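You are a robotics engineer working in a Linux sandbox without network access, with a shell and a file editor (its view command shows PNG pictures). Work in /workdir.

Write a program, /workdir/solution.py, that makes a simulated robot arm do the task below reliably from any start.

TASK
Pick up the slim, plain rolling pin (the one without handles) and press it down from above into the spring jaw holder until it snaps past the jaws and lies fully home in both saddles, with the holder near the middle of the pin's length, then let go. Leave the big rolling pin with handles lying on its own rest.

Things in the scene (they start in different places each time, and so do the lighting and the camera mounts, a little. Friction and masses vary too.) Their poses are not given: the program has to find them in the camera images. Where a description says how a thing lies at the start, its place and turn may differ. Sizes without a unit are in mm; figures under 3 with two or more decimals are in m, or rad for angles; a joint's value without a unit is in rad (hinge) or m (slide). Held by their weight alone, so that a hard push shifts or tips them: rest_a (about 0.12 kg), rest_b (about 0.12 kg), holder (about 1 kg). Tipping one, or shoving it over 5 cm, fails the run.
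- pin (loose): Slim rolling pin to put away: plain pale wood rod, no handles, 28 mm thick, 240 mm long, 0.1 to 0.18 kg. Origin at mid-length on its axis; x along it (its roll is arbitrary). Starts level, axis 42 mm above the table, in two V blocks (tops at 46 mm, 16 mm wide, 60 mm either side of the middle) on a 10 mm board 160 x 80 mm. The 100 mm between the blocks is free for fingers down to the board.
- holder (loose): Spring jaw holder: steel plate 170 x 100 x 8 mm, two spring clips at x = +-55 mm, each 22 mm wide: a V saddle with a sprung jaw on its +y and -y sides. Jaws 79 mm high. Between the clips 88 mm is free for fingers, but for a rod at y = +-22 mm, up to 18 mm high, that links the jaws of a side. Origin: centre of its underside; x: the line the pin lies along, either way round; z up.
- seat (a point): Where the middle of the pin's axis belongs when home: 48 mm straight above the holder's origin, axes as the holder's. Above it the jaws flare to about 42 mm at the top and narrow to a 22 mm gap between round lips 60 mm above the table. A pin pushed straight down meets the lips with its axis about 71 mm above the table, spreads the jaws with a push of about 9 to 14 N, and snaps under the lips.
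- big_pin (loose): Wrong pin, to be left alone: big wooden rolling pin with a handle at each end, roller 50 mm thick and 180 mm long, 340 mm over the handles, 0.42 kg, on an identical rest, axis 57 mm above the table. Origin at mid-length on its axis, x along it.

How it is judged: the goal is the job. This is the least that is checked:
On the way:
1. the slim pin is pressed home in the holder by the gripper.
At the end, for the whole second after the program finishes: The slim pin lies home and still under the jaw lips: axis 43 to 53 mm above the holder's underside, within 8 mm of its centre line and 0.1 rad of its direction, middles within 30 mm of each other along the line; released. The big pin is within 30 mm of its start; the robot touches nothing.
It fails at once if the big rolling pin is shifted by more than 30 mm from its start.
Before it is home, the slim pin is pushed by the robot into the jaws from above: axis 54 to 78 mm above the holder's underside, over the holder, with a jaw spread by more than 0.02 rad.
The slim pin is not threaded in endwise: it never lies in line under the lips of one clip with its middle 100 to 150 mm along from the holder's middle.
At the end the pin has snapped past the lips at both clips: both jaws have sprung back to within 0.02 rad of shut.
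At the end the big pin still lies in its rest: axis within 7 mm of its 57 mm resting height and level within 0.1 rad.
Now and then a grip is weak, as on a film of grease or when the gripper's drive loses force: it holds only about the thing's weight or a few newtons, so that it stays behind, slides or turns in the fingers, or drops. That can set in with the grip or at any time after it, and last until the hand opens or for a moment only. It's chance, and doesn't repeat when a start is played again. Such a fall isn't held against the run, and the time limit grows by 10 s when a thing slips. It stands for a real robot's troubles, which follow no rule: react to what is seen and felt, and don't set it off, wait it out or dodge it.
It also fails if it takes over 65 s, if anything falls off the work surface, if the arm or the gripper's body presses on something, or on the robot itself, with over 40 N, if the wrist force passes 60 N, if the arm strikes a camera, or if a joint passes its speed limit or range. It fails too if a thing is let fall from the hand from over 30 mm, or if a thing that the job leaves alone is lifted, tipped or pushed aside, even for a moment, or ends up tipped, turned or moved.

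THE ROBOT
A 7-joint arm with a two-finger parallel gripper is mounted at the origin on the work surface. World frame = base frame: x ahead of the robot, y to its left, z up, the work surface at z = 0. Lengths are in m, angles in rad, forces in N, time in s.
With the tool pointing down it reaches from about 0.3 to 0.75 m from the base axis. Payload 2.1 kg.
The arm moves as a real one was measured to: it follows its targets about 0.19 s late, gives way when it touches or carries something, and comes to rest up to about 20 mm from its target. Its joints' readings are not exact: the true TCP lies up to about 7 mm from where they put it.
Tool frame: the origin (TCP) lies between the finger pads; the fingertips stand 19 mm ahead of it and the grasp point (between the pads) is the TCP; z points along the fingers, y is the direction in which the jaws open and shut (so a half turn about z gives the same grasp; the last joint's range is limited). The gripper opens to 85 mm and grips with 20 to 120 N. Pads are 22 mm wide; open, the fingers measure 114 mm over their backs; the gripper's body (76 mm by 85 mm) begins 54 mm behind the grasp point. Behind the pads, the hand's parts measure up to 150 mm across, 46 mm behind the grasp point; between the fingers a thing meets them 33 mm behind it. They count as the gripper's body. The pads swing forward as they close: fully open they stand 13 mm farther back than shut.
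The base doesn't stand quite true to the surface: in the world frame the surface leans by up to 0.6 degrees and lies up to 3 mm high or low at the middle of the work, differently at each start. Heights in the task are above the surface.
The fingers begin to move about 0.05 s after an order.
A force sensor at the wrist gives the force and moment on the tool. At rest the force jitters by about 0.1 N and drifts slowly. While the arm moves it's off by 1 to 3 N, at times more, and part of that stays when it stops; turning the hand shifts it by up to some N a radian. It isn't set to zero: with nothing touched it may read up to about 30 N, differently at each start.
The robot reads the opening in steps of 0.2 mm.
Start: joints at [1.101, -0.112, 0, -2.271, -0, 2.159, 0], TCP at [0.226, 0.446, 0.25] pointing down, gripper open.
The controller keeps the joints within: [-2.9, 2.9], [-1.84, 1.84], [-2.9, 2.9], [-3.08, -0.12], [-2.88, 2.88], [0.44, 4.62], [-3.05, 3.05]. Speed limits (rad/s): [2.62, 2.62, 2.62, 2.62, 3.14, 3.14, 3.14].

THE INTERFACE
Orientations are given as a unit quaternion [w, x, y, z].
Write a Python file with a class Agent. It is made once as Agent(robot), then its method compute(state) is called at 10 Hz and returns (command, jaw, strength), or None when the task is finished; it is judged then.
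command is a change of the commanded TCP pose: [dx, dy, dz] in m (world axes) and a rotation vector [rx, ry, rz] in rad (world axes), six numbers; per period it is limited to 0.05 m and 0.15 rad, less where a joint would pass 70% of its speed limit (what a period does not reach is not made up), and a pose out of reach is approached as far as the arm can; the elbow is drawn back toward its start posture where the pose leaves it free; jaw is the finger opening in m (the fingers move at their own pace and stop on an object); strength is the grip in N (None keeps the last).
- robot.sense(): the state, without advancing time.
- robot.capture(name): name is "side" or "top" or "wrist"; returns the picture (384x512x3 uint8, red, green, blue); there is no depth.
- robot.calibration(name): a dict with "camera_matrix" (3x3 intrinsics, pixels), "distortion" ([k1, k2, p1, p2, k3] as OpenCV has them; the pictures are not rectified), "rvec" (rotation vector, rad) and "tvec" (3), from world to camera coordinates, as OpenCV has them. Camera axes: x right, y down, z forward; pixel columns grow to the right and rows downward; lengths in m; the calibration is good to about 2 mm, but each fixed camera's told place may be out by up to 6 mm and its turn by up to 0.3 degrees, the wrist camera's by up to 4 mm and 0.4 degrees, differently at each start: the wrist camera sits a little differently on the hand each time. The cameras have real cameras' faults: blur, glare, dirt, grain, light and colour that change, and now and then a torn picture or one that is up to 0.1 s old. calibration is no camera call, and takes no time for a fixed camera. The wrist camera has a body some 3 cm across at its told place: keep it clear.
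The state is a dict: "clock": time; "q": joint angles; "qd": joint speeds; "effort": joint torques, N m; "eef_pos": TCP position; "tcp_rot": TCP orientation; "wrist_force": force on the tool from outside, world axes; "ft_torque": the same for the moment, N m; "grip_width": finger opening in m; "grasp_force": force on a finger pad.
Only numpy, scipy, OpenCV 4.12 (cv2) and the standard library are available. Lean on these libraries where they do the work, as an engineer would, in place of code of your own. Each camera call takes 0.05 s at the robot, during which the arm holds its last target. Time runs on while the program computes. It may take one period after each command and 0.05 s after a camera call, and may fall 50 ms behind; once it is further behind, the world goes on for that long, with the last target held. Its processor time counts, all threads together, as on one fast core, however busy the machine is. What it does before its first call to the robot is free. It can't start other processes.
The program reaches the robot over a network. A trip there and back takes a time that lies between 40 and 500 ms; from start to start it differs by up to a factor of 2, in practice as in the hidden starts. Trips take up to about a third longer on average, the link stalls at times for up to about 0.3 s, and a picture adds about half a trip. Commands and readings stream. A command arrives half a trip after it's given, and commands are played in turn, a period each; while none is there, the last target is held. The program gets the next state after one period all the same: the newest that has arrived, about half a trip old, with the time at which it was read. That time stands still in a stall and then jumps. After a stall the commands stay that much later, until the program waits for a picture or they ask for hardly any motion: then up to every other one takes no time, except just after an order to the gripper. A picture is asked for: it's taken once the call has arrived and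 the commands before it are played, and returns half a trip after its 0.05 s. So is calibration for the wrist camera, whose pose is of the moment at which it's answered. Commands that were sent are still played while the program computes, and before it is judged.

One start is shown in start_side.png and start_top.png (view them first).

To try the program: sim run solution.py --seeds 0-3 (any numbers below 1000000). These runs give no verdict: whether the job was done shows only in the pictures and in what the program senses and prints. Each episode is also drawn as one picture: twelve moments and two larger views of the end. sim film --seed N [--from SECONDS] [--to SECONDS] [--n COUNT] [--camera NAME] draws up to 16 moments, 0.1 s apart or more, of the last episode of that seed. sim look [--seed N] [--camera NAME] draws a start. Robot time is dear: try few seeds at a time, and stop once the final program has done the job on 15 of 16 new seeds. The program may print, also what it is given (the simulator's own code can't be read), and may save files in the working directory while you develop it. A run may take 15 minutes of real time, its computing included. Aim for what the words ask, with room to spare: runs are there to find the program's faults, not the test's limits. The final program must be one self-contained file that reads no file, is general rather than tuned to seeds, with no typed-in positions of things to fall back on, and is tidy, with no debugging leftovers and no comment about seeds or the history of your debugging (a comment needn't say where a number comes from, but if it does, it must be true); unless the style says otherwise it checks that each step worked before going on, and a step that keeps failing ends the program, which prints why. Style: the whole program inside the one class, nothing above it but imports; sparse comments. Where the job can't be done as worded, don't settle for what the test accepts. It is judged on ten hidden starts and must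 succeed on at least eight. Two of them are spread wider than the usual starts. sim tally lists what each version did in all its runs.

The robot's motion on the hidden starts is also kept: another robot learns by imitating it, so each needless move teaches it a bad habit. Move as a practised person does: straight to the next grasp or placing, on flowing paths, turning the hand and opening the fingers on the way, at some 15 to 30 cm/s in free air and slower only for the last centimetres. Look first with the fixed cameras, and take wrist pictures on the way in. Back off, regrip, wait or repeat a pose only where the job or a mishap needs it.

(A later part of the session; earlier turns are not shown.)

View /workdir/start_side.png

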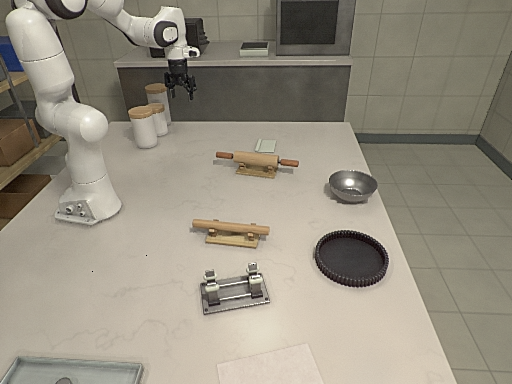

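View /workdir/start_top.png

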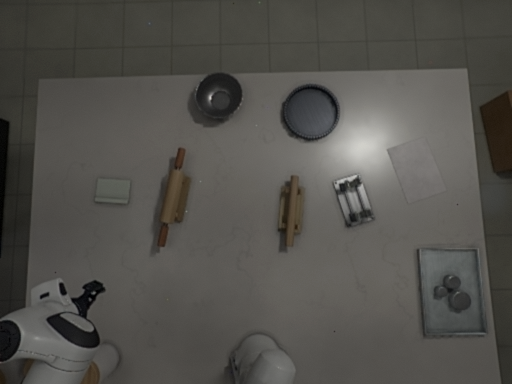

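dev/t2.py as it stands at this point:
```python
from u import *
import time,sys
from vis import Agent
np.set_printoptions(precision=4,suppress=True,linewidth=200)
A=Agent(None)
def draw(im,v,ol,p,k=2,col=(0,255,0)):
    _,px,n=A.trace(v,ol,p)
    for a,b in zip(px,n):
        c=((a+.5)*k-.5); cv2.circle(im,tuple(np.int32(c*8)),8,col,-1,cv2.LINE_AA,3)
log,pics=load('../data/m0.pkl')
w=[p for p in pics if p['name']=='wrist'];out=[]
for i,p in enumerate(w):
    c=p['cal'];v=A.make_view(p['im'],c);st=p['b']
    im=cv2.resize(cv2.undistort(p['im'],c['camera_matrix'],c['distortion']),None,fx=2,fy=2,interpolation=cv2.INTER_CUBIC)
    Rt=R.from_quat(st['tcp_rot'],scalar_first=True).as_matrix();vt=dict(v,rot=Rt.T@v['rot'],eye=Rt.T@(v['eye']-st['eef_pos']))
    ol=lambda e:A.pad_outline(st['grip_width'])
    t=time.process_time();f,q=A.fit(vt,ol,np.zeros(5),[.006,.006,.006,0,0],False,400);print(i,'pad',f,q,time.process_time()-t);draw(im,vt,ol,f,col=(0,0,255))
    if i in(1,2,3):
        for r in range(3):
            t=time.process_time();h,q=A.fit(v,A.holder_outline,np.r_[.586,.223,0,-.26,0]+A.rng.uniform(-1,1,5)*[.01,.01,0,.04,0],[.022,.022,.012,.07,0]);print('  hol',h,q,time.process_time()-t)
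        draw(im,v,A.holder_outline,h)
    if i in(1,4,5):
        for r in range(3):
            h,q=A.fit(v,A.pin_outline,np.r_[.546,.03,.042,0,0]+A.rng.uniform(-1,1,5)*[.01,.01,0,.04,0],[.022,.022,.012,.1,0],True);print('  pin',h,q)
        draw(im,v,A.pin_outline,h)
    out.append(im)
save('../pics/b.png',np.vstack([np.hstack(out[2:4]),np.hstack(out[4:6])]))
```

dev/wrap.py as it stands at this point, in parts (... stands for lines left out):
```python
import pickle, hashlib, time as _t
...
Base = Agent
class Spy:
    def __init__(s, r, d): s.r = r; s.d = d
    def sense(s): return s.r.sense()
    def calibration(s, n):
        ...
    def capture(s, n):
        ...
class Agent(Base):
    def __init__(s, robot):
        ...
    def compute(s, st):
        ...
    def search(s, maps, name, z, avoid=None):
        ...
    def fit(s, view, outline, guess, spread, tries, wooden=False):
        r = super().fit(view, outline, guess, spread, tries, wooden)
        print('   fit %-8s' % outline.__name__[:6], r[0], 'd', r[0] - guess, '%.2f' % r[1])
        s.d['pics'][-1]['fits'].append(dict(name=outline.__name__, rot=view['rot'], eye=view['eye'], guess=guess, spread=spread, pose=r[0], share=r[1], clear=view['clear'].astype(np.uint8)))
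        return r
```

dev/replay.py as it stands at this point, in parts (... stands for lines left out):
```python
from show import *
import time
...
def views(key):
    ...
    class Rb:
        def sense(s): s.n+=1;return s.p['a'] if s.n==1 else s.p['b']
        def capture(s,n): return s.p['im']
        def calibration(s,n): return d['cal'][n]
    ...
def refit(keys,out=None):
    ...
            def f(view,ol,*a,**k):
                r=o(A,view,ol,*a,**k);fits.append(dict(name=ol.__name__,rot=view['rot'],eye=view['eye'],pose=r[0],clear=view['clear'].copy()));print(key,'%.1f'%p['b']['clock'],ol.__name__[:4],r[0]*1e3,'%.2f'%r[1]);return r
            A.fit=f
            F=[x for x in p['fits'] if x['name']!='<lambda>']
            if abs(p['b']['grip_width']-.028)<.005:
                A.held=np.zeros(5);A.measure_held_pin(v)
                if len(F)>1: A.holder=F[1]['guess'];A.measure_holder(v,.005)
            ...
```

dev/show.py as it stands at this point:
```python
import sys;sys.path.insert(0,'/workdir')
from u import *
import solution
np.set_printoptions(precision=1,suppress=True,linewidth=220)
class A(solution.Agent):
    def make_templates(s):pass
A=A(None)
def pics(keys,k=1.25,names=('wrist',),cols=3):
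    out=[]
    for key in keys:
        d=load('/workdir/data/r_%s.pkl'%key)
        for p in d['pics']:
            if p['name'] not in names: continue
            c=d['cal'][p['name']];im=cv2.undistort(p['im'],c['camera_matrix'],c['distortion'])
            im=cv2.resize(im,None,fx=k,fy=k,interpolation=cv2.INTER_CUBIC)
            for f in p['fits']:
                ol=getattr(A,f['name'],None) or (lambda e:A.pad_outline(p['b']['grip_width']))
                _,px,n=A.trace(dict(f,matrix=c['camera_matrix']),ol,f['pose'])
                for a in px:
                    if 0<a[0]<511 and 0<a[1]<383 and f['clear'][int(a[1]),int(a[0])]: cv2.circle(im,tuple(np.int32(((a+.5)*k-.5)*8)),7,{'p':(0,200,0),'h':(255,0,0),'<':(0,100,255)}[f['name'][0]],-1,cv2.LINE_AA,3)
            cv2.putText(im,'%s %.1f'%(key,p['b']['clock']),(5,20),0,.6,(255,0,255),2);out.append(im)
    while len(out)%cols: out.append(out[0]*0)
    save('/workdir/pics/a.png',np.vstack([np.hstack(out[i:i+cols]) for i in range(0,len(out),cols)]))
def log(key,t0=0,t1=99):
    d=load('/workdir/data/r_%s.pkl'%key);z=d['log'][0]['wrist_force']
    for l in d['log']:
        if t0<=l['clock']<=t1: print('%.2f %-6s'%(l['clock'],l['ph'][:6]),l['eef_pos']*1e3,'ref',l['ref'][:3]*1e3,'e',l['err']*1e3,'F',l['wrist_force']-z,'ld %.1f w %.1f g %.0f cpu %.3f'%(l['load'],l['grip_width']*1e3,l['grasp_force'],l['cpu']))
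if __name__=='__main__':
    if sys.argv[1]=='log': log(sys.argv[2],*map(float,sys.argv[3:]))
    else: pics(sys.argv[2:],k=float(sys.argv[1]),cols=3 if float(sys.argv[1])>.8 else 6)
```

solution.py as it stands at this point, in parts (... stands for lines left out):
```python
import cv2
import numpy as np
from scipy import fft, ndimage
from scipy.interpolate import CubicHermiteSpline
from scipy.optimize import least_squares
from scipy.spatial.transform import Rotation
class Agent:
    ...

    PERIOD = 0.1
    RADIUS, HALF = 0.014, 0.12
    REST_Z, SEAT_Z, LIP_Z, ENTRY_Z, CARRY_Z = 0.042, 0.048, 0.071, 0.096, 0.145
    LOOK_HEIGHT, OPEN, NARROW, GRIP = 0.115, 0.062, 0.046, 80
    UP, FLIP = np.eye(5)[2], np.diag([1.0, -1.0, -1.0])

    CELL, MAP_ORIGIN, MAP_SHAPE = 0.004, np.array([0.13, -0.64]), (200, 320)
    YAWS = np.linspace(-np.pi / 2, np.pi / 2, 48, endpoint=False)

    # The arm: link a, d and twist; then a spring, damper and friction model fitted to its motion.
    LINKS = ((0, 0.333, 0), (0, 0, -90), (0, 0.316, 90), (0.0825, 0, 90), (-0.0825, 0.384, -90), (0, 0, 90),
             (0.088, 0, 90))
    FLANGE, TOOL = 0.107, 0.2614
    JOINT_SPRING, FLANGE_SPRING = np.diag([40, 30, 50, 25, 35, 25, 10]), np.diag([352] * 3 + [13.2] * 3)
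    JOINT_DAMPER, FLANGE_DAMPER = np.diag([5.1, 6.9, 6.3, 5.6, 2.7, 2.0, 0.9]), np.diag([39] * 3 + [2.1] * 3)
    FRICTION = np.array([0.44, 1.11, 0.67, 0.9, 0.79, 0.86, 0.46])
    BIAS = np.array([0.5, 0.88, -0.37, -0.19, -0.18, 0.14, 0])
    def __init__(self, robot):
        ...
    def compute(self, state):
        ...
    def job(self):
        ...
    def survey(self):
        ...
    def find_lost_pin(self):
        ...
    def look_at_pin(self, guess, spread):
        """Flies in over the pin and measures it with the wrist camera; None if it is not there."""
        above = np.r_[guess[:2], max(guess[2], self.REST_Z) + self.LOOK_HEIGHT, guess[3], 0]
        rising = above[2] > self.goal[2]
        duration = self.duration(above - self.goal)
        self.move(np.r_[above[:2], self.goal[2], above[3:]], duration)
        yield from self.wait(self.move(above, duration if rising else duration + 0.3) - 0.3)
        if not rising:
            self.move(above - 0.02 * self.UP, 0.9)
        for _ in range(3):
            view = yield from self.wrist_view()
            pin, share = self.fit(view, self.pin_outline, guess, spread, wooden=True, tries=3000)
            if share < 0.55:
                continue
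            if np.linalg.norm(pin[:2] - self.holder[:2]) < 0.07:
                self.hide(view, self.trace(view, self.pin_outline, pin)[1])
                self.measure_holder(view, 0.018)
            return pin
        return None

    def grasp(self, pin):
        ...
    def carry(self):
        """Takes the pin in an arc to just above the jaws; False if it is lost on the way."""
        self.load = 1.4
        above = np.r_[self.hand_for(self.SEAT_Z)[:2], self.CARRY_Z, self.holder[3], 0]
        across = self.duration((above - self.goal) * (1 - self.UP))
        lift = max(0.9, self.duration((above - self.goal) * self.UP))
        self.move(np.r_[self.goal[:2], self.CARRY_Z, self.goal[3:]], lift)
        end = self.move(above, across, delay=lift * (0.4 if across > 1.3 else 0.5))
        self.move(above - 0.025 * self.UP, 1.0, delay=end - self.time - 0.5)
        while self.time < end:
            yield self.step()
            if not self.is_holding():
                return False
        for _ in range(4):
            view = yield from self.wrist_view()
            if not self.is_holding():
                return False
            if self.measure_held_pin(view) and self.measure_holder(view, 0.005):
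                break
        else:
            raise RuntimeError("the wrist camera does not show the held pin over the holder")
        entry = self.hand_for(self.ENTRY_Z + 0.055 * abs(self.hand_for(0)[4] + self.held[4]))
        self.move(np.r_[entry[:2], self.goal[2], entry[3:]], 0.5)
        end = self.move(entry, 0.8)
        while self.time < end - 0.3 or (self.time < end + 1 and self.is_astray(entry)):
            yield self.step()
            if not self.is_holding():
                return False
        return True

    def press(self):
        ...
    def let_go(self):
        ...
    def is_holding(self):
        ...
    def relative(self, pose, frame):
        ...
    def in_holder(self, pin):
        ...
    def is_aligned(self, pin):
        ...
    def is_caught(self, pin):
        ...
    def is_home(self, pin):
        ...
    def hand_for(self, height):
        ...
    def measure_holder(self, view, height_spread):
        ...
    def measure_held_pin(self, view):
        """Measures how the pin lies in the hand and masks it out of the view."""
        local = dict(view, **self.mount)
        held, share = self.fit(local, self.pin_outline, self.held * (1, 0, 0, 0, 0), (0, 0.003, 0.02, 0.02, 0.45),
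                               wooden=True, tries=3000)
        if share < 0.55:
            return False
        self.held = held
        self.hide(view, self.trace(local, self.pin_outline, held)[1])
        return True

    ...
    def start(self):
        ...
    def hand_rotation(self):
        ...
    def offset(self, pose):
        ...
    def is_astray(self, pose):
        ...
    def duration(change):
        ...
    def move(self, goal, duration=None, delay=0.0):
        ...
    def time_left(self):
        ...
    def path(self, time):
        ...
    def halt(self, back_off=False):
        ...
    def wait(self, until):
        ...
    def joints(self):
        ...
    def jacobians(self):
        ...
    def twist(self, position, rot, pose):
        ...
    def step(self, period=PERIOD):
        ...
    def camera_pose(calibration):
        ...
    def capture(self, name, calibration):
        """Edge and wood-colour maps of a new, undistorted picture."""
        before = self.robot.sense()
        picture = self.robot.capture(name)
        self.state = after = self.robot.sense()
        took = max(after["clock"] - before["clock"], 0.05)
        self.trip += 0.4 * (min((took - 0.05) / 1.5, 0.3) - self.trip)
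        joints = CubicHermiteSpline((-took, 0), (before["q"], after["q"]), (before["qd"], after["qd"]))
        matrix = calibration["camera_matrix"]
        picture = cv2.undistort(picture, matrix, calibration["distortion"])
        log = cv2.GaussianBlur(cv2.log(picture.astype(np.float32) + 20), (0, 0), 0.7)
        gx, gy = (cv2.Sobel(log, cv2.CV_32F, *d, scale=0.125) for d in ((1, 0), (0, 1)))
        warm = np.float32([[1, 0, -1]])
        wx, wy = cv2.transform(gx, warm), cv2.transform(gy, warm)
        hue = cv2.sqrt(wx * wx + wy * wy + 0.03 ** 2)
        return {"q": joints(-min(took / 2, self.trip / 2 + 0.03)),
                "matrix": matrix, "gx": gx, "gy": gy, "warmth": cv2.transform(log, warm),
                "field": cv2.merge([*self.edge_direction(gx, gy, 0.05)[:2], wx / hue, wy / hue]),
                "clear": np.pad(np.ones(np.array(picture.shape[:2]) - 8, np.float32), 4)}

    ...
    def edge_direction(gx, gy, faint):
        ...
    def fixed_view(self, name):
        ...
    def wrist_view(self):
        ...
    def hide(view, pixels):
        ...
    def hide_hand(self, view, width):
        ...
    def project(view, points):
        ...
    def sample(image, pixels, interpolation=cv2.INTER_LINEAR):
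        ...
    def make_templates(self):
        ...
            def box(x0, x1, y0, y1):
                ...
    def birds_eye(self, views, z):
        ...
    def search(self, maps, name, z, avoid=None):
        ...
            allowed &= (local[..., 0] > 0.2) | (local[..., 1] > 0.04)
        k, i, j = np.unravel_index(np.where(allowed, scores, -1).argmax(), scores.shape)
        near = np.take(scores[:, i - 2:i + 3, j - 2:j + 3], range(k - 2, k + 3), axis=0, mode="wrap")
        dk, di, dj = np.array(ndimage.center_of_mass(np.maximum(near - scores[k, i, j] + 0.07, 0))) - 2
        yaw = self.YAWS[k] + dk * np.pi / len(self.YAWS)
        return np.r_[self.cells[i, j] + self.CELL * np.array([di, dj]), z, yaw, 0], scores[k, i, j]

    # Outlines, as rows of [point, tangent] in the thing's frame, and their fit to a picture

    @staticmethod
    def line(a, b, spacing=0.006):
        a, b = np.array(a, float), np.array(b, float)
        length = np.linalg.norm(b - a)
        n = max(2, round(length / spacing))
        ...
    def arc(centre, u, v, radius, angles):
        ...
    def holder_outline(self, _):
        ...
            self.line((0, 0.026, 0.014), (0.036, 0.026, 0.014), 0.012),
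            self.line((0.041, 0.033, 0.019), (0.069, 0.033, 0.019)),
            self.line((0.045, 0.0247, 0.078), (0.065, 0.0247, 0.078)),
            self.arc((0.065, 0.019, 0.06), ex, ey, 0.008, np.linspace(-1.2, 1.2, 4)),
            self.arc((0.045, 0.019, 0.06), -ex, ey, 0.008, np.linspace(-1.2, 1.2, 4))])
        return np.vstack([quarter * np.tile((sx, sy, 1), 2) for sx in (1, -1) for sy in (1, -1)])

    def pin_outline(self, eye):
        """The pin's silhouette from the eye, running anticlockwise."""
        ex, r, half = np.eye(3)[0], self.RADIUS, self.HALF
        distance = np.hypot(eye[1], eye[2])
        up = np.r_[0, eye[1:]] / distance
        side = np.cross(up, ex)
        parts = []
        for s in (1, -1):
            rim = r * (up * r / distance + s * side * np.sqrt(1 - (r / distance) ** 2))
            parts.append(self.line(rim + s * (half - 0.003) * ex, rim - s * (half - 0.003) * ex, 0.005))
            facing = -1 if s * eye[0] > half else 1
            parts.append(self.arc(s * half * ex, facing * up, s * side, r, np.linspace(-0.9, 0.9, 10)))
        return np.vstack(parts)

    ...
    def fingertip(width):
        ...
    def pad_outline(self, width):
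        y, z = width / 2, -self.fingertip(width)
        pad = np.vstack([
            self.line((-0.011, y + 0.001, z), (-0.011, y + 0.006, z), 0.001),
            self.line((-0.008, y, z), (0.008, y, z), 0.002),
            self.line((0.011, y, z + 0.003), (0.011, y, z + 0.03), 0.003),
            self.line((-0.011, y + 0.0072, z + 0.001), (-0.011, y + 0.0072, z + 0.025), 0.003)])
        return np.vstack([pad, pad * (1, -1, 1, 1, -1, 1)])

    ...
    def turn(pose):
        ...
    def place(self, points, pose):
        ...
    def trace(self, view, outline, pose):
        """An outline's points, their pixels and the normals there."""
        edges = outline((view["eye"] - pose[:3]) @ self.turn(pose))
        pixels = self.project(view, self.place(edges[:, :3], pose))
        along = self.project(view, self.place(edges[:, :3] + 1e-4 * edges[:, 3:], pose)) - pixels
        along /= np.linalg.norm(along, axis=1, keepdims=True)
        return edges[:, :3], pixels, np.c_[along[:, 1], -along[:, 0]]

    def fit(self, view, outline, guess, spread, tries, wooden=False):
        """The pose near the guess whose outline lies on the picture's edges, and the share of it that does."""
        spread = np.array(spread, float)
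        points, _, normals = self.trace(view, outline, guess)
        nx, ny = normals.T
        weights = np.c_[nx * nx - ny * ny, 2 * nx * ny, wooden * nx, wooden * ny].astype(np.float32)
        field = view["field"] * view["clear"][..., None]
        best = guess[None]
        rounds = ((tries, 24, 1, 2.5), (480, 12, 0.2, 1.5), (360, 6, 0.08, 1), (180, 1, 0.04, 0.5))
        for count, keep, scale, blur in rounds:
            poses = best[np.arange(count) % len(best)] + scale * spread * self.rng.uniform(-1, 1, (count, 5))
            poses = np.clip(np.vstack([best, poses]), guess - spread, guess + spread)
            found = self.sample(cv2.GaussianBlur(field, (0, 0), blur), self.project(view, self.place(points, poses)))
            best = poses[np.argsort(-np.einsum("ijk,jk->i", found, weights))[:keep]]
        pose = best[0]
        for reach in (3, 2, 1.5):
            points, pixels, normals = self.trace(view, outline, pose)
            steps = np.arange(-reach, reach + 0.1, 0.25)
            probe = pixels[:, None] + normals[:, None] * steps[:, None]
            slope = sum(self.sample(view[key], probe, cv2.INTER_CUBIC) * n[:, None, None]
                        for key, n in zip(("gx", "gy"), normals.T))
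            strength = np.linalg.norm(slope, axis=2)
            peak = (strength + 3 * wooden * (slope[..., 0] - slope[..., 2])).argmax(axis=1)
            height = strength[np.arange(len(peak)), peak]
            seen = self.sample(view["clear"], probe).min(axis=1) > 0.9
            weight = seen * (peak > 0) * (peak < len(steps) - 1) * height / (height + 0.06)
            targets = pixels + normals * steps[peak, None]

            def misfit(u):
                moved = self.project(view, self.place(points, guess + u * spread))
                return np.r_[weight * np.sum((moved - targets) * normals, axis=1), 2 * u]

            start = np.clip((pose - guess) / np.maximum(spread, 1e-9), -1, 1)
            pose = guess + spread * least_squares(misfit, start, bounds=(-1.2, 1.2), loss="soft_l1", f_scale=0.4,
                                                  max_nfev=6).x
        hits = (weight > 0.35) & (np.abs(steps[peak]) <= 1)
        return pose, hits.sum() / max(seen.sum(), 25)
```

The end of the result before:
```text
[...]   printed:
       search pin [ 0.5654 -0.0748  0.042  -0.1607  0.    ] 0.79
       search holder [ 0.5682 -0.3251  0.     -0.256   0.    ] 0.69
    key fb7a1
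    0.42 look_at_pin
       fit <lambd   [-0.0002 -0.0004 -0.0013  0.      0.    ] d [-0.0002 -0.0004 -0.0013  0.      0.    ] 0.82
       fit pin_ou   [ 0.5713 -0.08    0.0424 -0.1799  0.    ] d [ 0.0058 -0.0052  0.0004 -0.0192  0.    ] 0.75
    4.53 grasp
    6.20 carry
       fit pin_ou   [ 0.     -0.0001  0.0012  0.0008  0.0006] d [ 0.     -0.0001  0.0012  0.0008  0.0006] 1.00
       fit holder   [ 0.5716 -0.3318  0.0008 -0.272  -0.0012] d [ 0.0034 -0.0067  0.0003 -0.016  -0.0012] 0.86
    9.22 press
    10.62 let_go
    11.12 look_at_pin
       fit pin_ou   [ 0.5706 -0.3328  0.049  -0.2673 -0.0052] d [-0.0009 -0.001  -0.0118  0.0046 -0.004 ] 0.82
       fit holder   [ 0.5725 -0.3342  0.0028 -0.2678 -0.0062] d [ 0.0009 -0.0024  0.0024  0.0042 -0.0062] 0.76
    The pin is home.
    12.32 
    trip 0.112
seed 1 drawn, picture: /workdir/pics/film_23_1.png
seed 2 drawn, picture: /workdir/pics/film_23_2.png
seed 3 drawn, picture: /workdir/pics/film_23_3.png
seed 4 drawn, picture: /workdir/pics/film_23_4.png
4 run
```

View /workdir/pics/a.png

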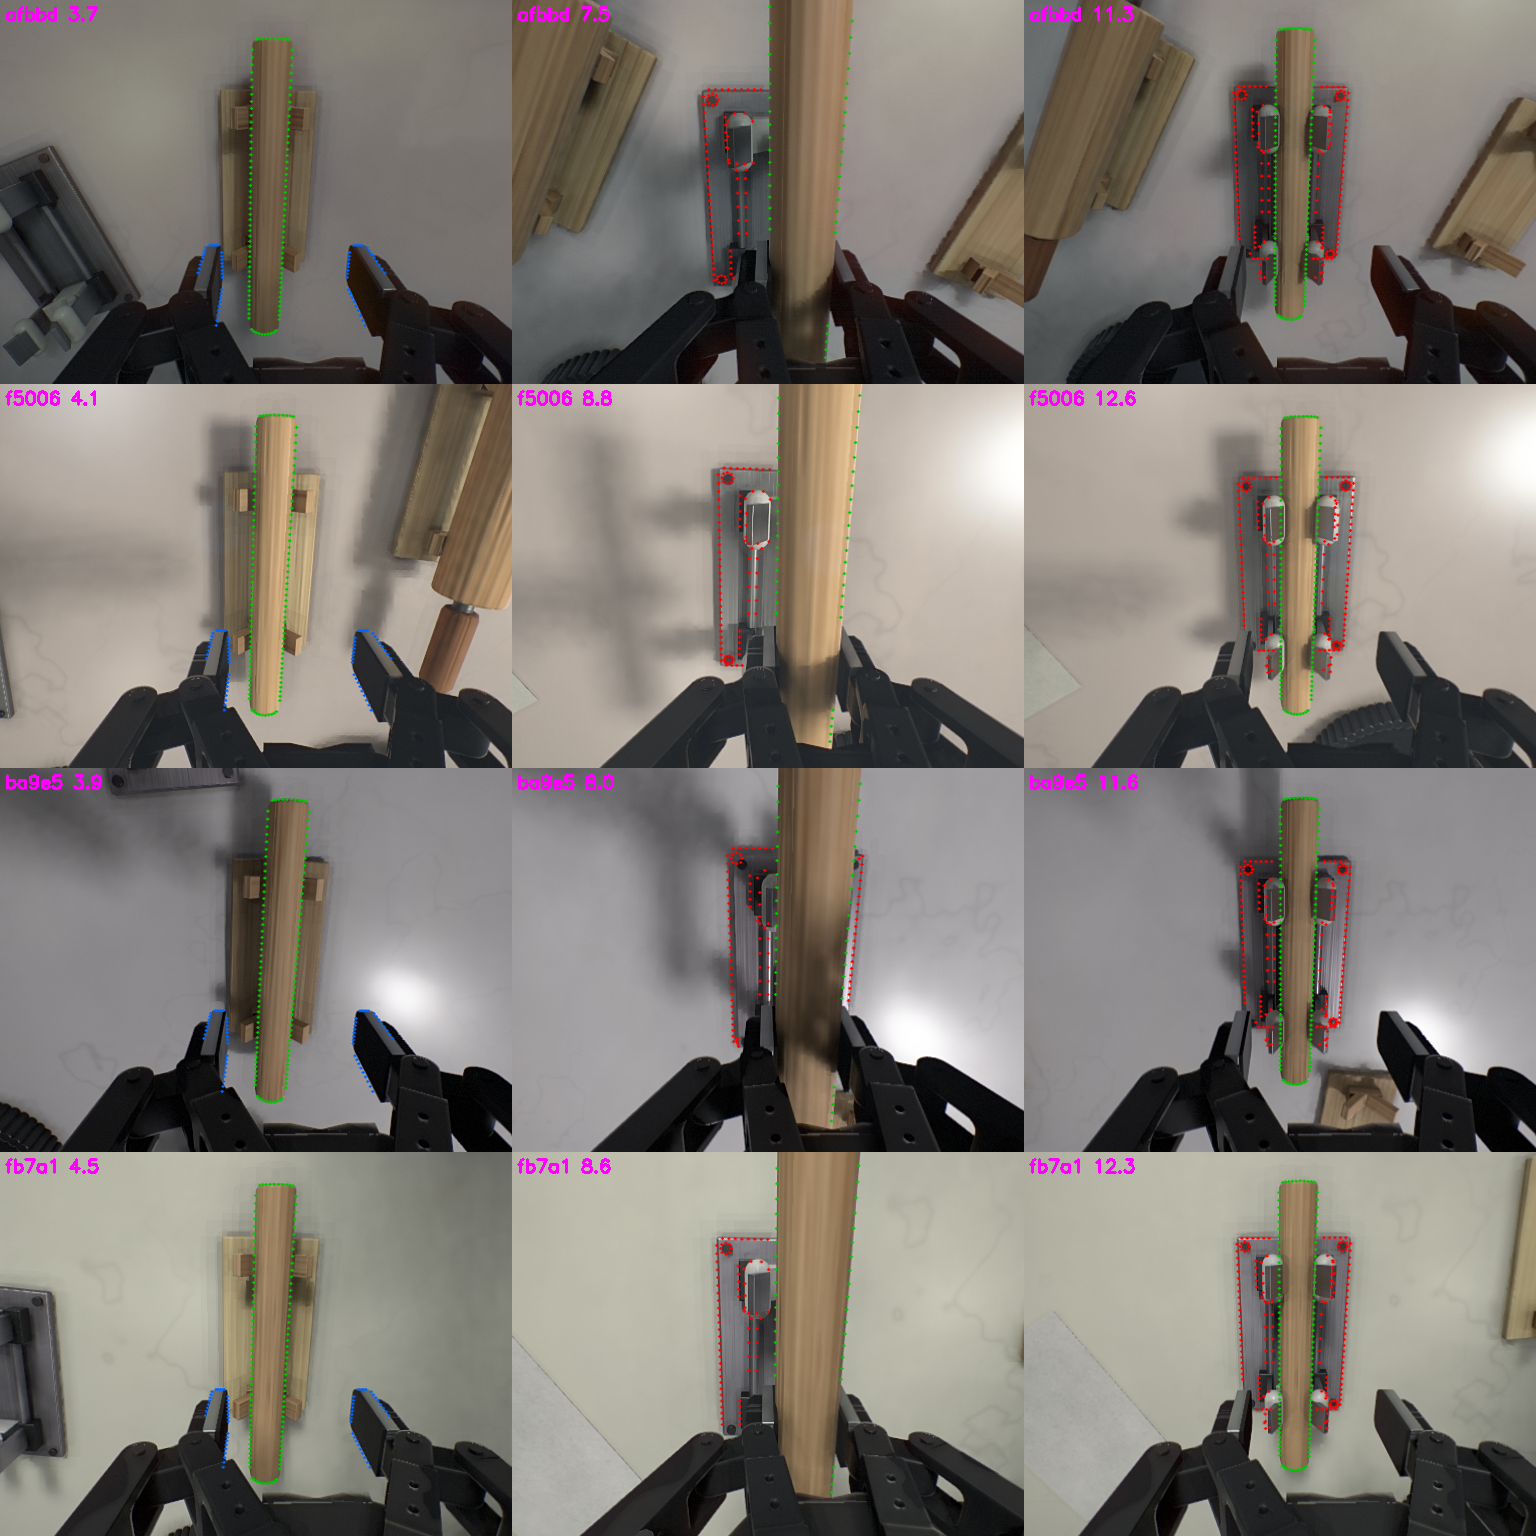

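```bash
cd /workdir; python3 - <<'E'
s=open('solution.py').read()
def rep(a,b,n=1):
    global s
    assert s.count(a)>=1,a
    s=s.replace(a,b)
def between(a,b,new):
    global s
    i=s.index(a);j=s.index(b,i);s=s[:i]+new+s[j:]
between("        warm = np.float32([[1, 0, -1]])","        return {\"q\"","")
between('''                "matrix": matrix, "gx"''','''                "clear"''','''                "matrix": matrix, "gx": gx, "gy": gy, "warmth": cv2.transform(log, self.WOOD[None]),
                "edges": self.edge_direction(gx, gy, 0.05)[:2],
''')
rep("    CELL, MAP_ORIGIN","    WOOD, DARK = np.float32([1, 0, -1]), np.float32([-0.2, -0.2, -0.2])\n    CELL, MAP_ORIGIN")
between("    # Outlines, as rows","    def pin_outline",'''    # Outlines and their fit to a picture. An outline runs anticlockwise, in rows of [point, tangent, tone];
    # tone says how far to trust that the inside has the thing's colour.

    @staticmethod
    def line(a, b, spacing=0.006, tone=0):
        a, b = np.array(a, float), np.array(b, float)
        length = np.linalg.norm(b - a)
        n = max(2, round(length / spacing))
        return np.c_[a + np.outer((np.arange(n) + 0.5) / n, b - a), np.tile(np.r_[(b - a) / length, tone], (n, 1))]

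    @staticmethod
    def arc(centre, u, v, radius, angles, tone=0):
        c, s = np.cos(angles)[:, None], np.sin(angles)[:, None]
        return np.c_[centre + radius * (c * u + s * v), c * v - s * u, np.full_like(c, tone)]

    @staticmethod
    def mirrored(edges, axis):
        signs = 1 - 2 * np.eye(3)[axis]
        return np.vstack([edges, edges * np.r_[signs, -signs, 1]])

    def holder_outline(self, _):
        """Plate, screws, rods, hinge blocks, jaw tops and lips."""
        ex, ey, _ = np.eye(3)
        quarter = np.vstack([
            self.line((0.083, 0.05, 0.008), (0, 0.05, 0.008)),
            self.line((0.085, 0, 0.008), (0.085, 0.048, 0.008), 0.005),
            self.arc((0.078, 0.043, 0.01), ex, ey, 0.004, np.arange(12) * np.pi / 6, tone=1.5),
            self.line((0, 0.0195, 0.014), (0.036, 0.0195, 0.014), 0.012),
            self.line((0.036, 0.026, 0.014), (0, 0.026, 0.014), 0.012),
            self.line((0.069, 0.033, 0.019), (0.041, 0.033, 0.019), tone=1),
            self.line((0.065, 0.0247, 0.078), (0.045, 0.0247, 0.078)),
            self.arc((0.065, 0.019, 0.06), ex, ey, 0.008, np.linspace(-1.2, 1.2, 5)),
            self.arc((0.045, 0.019, 0.06), -ex, -ey, 0.008, np.linspace(-1.2, 1.2, 5))])
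        return self.mirrored(self.mirrored(quarter, 0), 1)

''')
rep("* ex, 0.005))","* ex, 0.005, tone=1))")
rep("np.linspace(-0.9, 0.9, 10)))","np.linspace(-0.9, 0.9, 10), tone=1))")
rep("return np.vstack([pad, pad * (1, -1, 1, 1, -1, 1)])","return self.mirrored(pad, 1)")
rep('''edges[:, :3] + 1e-4 * edges[:, 3:]''','''edges[:, :3] + 1e-4 * edges[:, 3:6]''')
rep('''"""An outline's points, their pixels and the normals there."""''','''"""An outline's points, their pixels, the inward normals there and the tones."""''')
rep("np.c_[along[:, 1], -along[:, 0]]","np.c_[along[:, 1], -along[:, 0]], edges[:, 6:]")
rep("tries, wooden=False):","tries, colour=DARK):")
rep("wooden=True","colour=self.WOOD")
between("        points, _, normals = self.trace","        best = guess[None]",'''        points, _, normals, tones = self.trace(view, outline, guess)
        nx, ny = normals.T
        weights = np.c_[nx * nx - ny * ny, 2 * nx * ny, tones * normals].astype(np.float32)
        cx, cy = (cv2.transform(view[key], colour[None]) for key in ("gx", "gy"))
        norm = cv2.sqrt(cx * cx + cy * cy + 0.03 ** 2)
        field = cv2.merge([layer * view["clear"] for layer in (*view["edges"], cx / norm, cy / norm)])
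''')
rep("points, pixels, normals = self.trace(view, outline, pose)","points, pixels, normals, _ = self.trace(view, outline, pose)")
rep("3 * wooden * (slope[..., 0] - slope[..., 2])","3 * tones * (slope @ colour)")
rep("self.measure_holder(view, 0.005)","self.measure_holder(view, 0.01)")
open('solution.py','w').write(s)
E
sed -i 's/tries, wooden=False/tries, colour=Base.DARK/; s/tries, wooden)/tries, colour)/' dev/wrap.py; sed -i 's/wooden=True/colour=A.WOOD/; s/measure_holder(v,.005)/measure_holder(v,.01)/' dev/replay.py; sed -i 's/_,px,n=A.trace/_,px,n,_=A.trace/' dev/show.py
cd dev; python3 replay.py 9e921 afbbd f5006 ba9e5 fb7a1; python3 -c "
from replay import *
out=[]
for key in ['9e921','f5006','fb7a1']:
    p,v=list(views(key))[-1];F=p['fits'];A.table=0;A.holder=F[1]['pose'];A.hide(v,A.trace(v,A.pin_outline,F[0]['pose'])[1]);A.measure_holder(v,.018)
    c=A.wrist;im=cv2.undistort(p['im'],c['camera_matrix'],c['distortion']);k=5
    im=cv2.resize(im,None,fx=k,fy=k,interpolation=cv2.INTER_CUBIC)
    for a in A.trace(v,A.holder_outline,A.holder)[1]: cv2.circle(im,tuple(np.int32(((a+.5)*k-.5)*8)),14,(255,0,0),-1,cv2.LINE_AA,3)
    out.append(im[75*k:305*k,208*k:345*k])
save('../pics/b.png',np.hstack(out))
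"
```

View /workdir/pics/b.png

```text
9e921 4.2 pin_ [548.3  26.5  42.9   7.8   0. ] 0.80
9e921 8.1 pin_ [ 0.  -0.1  2.5  2.2 -1.3] 0.89
9e921 8.1 hold [ 588.9  219.4   -1.3 -305.   -24. ] 0.76
9e921 14.1 pin_ [ 591.3  218.9   51.6 -305.5   -2.2] 0.80
9e921 14.1 hold [ 590.6  219.4    2.5 -306.4  -20. ] 0.81
      rel [ 1.8 -0.3 49.   0.9 17.9]
afbbd 3.7 pin_ [ 562.5  116.1   39.2 -128.2    0. ] 0.82
afbbd 7.5 pin_ [ 0.   0.4 -2.4  5.1 24.4] 1.00
afbbd 7.5 hold [597.6 -93.9  -3.  248.8   4.6] 0.66
afbbd 11.3 pin_ [596.  -95.2  45.6 240.7  -3.2] 0.78
afbbd 11.3 hold [599.2 -95.1  -0.4 239.9  -3.5] 0.70
      rel [-3.   0.7 46.1  0.8  0.2]
f5006 4.1 pin_ [ 596.4   90.1   40.8 -196.9    0. ] 0.88
f5006 8.8 pin_ [  0.    0.   -0.9   0.2 -23.8] 1.00
f5006 8.8 hold [ 624.1 -232.1   -4.8 -265.    -4.8] 0.84
f5006 12.6 pin_ [ 621.2 -231.5   46.4 -262.2  -10.4] 0.78
f5006 12.6 hold [ 625.8 -233.    -2.8 -258.9  -12.2] 0.68
      rel [-4.2  0.3 49.2 -3.2  1.8]
ba9e5 3.9 pin_ [640.9 156.2  40.7 -87.5   0. ] 0.98
ba9e5 8.0 pin_ [ 0.   0.1 -1.3 -1.7 -7.3] 0.87
ba9e5 8.0 hold [420.5  76.7  -6.5   0.3 -18.8] 0.61
ba9e5 11.6 pin_ [410.8  73.9  43.1  29.5  -3.1] 0.80
ba9e5 11.6 hold [419.5  74.   -8.4  25.9 -15.9] 0.73
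      rel [-7.9  0.2 51.7  3.7 12.7]
fb7a1 4.5 pin_ [ 571.3  -80.1   42.6 -179.9    0. ] 0.76
fb7a1 8.6 pin_ [ 0.  -0.1  1.3  0.9 -0.1] 1.00
fb7a1 8.6 hold [ 571.5 -331.6    1.9 -272.8   -1.2] 0.88
fb7a1 12.3 pin_ [ 570.5 -332.7   49.  -267.3   -4.9] 0.82
fb7a1 12.3 hold [ 572.5 -334.1    2.1 -267.    -8.5] 0.76
      rel [-1.9  0.8 46.9 -0.3  3.5]
```

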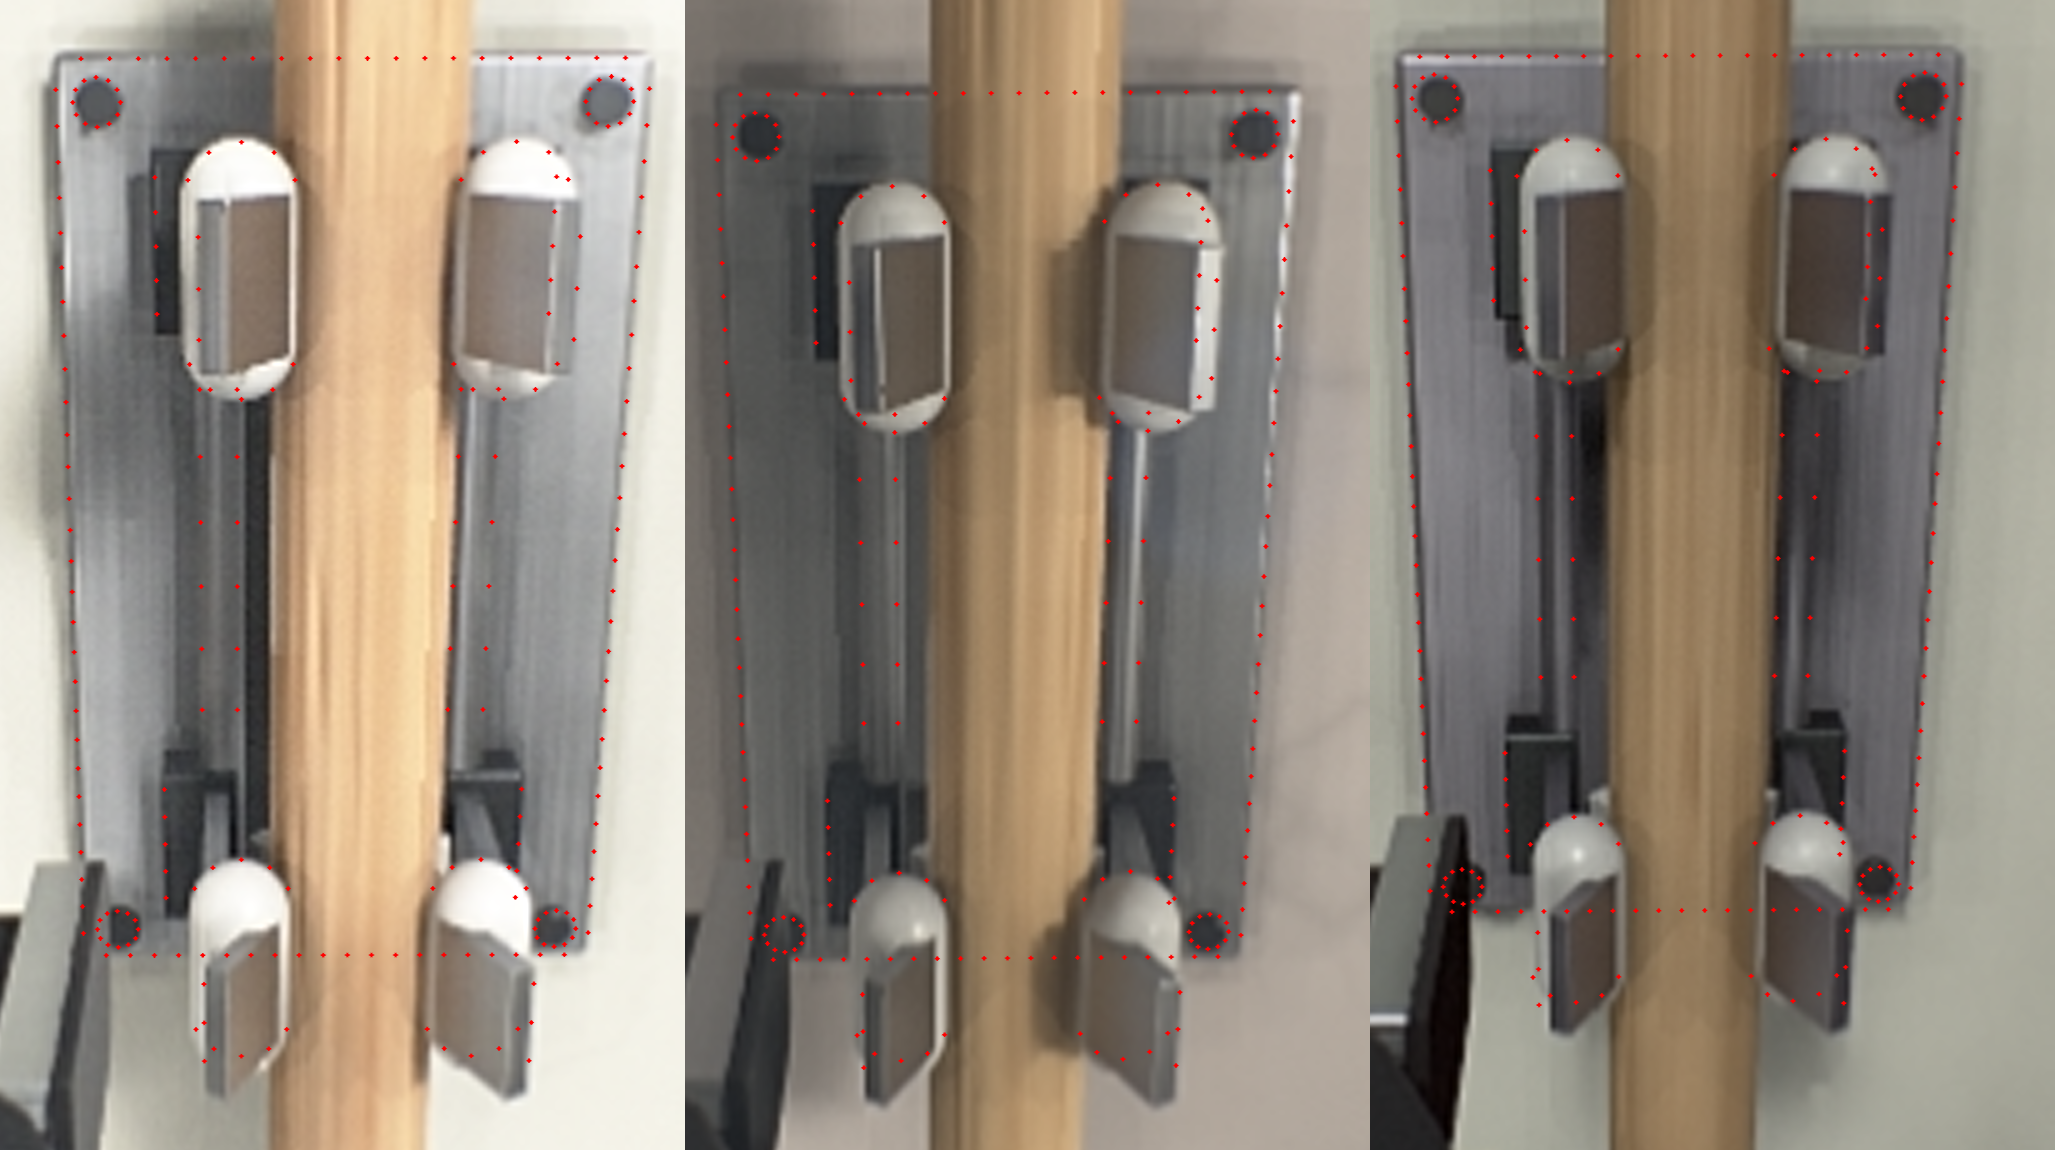

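```bash
cd /workdir; sed -i 's/self.arc((0.065, 0.019/self.arc((0.066, 0.019/; s/self.arc((0.045, 0.019/self.arc((0.044, 0.019/' solution.py; cd dev; python3 -c "
from replay import *
out=[]
p,v=list(views('ba9e5'))[1];F=p['fits'];A.table=-.0013;A.held=np.zeros(5);A.measure_held_pin(v)
for i in range(8):
    A.holder=F[1]['guess'];print(A.measure_holder(v,.01),A.holder*1e3)
for h in (A.holder,np.r_[.4195,.074,-.0084,.0259,-.016]):
    c=A.wrist;im=np.uint8(255*(cv2.undistort(p['im'],c['camera_matrix'],c['distortion'])/255)**.6);k=5
    im=cv2.resize(im,None,fx=k,fy=k,interpolation=cv2.INTER_CUBIC)
    for a in A.trace(v,A.holder_outline,h)[1]: cv2.circle(im,tuple(np.int32(((a+.5)*k-.5)*8)),14,(255,0,0),-1,cv2.LINE_AA,3)
    out.append(im[65*k:305*k,190*k:365*k])
save('../pics/b.png',np.hstack(out))
log('ba9e5',6.5,10.5)
"
```

View /workdir/pics/b.png

```text
True [419.3  78.6 -12.3  30.9  -7.9]
True [420.6  76.8  -7.3  -0.6 -24. ]
True [419.3  78.6 -11.5  28.   -1.3]
True [419.3  78.6 -12.2  30.6  -8.1]
True [419.3  78.6 -12.4  30.5  -6.4]
True [419.3  78.6 -12.4  30.8  -7.3]
True [419.2  78.7 -11.2  29.   -1.7]
True [419.3  78.6 -12.   30.4  -5.3]
6.55 carry  [610.1 143.6 142.3] ref [557.6 125.1 145. ] e [ -0.3   1.   -0.3   6.4 -23.3   7.7] F [ 0.6 -0.3 -1.6] ld 1.4 w 25.9 g 79 cpu 0.001
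6.65 carry  [590.9 136.5 145.4] ref [532.4 115.7 145. ] e [ -0.3   0.9  -0.8   6.3 -29.8   7.5] F [ 0.9  0.2 -2. ] ld 1.4 w 25.9 g 79 cpu 0.000
6.75 carry  [570.1 128.5 145.9] ref [506.9 106.2 145. ] e [ -0.3   1.2  -1.    4.2 -26.6   5.5] F [ 1.5  0.  -1.6] ld 1.4 w 25.9 g 79 cpu 0.002
6.85 carry  [546.8 119.4 145.8] ref [482.8  97.2 145. ] e [ -0.5   1.5  -0.8   2.2 -22.1   3.9] F [ 0.3 -0.7 -2.8] ld 1.4 w 25.9 g 79 cpu 0.001
6.95 carry  [521.8 110.1 146.1] ref [461.3  89.2 145. ] e [ -0.5   1.5  -1.1   0.5 -17.9   2.7] F [ 0.1 -0.5 -2.7] ld 1.4 w 27.1 g 25 cpu 0.000
7.05 carry  [496.8 100.9 147.1] ref [443.7  82.6 144.9] e [ -0.5   1.3  -2.1  -1.2 -13.1   2. ] F [ 0.6 -0.9 -2.2] ld 1.4 w 27.3 g 23 cpu 0.000
7.15 carry  [473.6  92.7 148.6] ref [430.6  77.7 144.1] e [-0.3  0.9 -3.6 -2.9 -7.5  1.1] F [ 0.7 -0.7 -3.3] ld 1.4 w 27.3 g 23 cpu 0.002
7.25 carry  [453.4  85.7 149.9] ref [422.3  74.6 141.9] e [-0.2  0.5 -5.  -4.3 -1.5  0.4] F [-0.4 -1.1 -2. ] ld 1.4 w 27.3 g 23 cpu 0.000
7.32 carry  [442.2  81.9 150.5] ref [418.2  73.1 138.4] e [ 0.   0.2 -5.8 -5.   2.4 -0. ] F [-0.9 -1.1 -1.9] ld 1.4 w 27.3 g 23 cpu 0.001
7.45 carry  [425.8  76.3 150. ] ref [417.2  72.8 134. ] e [ 1.1  0.  -7.  -5.6  9.1 -0.8] F [-1.  -0.8 -1.8] ld 1.4 w 27.3 g 23 cpu 0.000
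7.55 carry  [418.7  73.8 147.7] ref [417.2  72.8 129.3] e [ 3.2  0.6 -6.9 -5.3 12.2 -1.2] F [-0.2 -1.2 -2.2] ld 1.4 w 27.3 g 23 cpu 0.000
7.65 carry  [415.4  72.7 143.9] ref [417.2  72.8 120.5] e [ 4.9  1.2 -3.1 -4.5 12.7 -0.4] F [-0.1 -1.1 -1.8] ld 1.4 w 27.3 g 23 cpu 0.000
7.75 carry  [414.3  72.3 139.1] ref [417.1  72.9 119.6] e [ 3.6  0.9 -0.4  1.7 -0.4  0.7] F [-0.4 -0.8 -2. ] ld 1.4 w 27.3 g 23 cpu 0.189
8.22 carry  [413.9  71.6 119.7] ref [416.4  73.5 117.7] e [  3.1   1.3  -0.    5.8 -12.    0.2] F [-0.  -1.  -2.6] ld 1.4 w 27.3 g 23 cpu 0.000
8.32 carry  [414.6  71.7 120. ] ref [415.4  74.4 113.8] e [  2.2   1.4  -1.    5.7 -10.7  -0.1] F [ 0.1 -1.2 -2.1] ld 1.4 w 27.3 g 23 cpu 0.000
8.42 carry  [414.9  72.1 119.7] ref [414.7  75.  108.7] e [ 1.7  1.1 -1.3  5.2 -9.2 -0.7] F [-0.  -1.4 -2. ] ld 1.4 w 27.3 g 23 cpu 0.001
8.52 carry  [415.5  73.4 117.9] ref [414.5  75.1 103.6] e [ 0.8  0.1 -0.6  3.3 -6.9 -0.4] F [ 0.4 -0.8 -1.9] ld 1.4 w 27.3 g 23 cpu 0.000
8.62 carry  [416.1  74.8 113.9] ref [414.5  75.1  99.8] e [-0.6 -0.5 -0.1  1.5 -3.  -0.8] F [ 0.1 -0.6 -1.9] ld 1.4 w 27.3 g 23 cpu 0.000
8.72 press  [416.1  75.5 108.2] ref [414.5  75.1  97.5] e [0. 0. 0. 0. 0. 0.] F [-0.1 -0.6 -2.2] ld 1.4 w 27.3 g 23 cpu 0.006
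8.82 press  [416.   75.8 102.6] ref [414.5  75.1  95.3] e [0. 0. 0. 0. 0. 0.] F [ 0.1 -0.8 -2.5] ld 1.4 w 27.3 g 23 cpu 0.000
8.92 press  [415.9  75.7  98.3] ref [414.5  75.1  91.2] e [0. 0. 0. 0. 0. 0.] F [-0.  -0.9 -2.3] ld 1.4 w 27.3 g 23 cpu 0.000
9.02 press  [415.9  75.5  95.4] ref [414.5  75.1  85.1] e [0. 0. 0. 0. 0. 0.] F [ 0.4 -0.8 -2.2] ld 1.4 w 27.3 g 23 cpu 0.001
9.12 press  [415.8  75.2  92.7] ref [414.5  75.1  77.5] e [0. 0. 0. 0. 0. 0.] F [ 0.5 -0.8 -2. ] ld 1.4 w 27.3 g 23 cpu 0.002
9.22 press  [415.7  75.1  88.7] ref [414.5  75.1  69.4] e [0. 0. 0. 0. 0. 0.] F [-0.2 -0.7 -1.5] ld 1.4 w 27.3 g 23 cpu 0.002
9.32 press  [415.5  75.2  82.8] ref [414.5  75.1  61.8] e [0. 0. 0. 0. 0. 0.] F [-0.2 -1.1 -1.9] ld -0.1 w 27.3 g 23 cpu 0.000
9.42 press  [415.4  75.5  75.3] ref [414.5  75.1  55.6] e [0. 0. 0. 0. 0. 0.] F [-0.4 -0.7 -1.8] ld -1.6 w 27.3 g 23 cpu 0.000
9.52 press  [415.8  76.9  67.8] ref [414.5  75.1  51.6] e [0. 0. 0. 0. 0. 0.] F [ 0.2 -1.2  1. ] ld -3.1 w 27.3 g 23 cpu 0.001
9.62 press  [416.6  76.9  62.2] ref [414.5  75.1  49.7] e [0. 0. 0. 0. 0. 0.] F [-0.7 -0.8  5.4] ld -4.6 w 26.1 g 78 cpu 0.000
9.72 press  [416.9  76.6  58.1] ref [414.5  75.1  49.4] e [0. 0. 0. 0. 0. 0.] F [ 0.3 -0.5  3.4] ld -6.1 w 26.1 g 78 cpu 0.002
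9.82 press  [416.4  76.5  53.5] ref [414.5  75.1  49.4] e [0. 0. 0. 0. 0. 0.] F [1.4 0.2 0.4] ld -7.6 w 26.1 g 78 cpu 0.000
9.92 press  [414.5  76.1  48. ] ref [414.5  75.1  49.4] e [0. 0. 0. 0. 0. 0.] F [ 1.5  0.3 -2.6] ld -9.1 w 26.1 g 79 cpu 0.000
10.02 let_go [411.   75.3  42.1] ref [412.7  75.2  45.7] e [0. 0. 0. 0. 0. 0.] F [-9.4 -1.6 38.5] ld -4.5 w 26.1 g 84 cpu 0.003
10.12 let_go [411.3  75.3  42.3] ref [411.   75.3  42.1] e [0. 0. 0. 0. 0. 0.] F [-0.5  0.   4. ] ld -0.0 w 26.1 g 79 cpu 0.000
10.22 let_go [411.3  75.3  42.3] ref [411.   75.3  42.1] e [0. 0. 0. 0. 0. 0.] F [-0.4 -0.3  3.9] ld -0.0 w 26.1 g 79 cpu 0.000
10.32 let_go [411.4  75.3  42.3] ref [411.   75.3  42.1] e [0. 0. 0. 0. 0. 0.] F [-2.9 -1.1  7. ] ld -0.0 w 26.1 g 80 cpu 0.002
10.42 look_a [412.9  75.6  42.6] ref [411.   75.3  42.8] e [-1.5 -0.3  0.4  2.2 -1.8 -0.1] F [-0.5 -0.7 -0.6] ld -0.0 w 33.1 g 0 cpu 0.005
```

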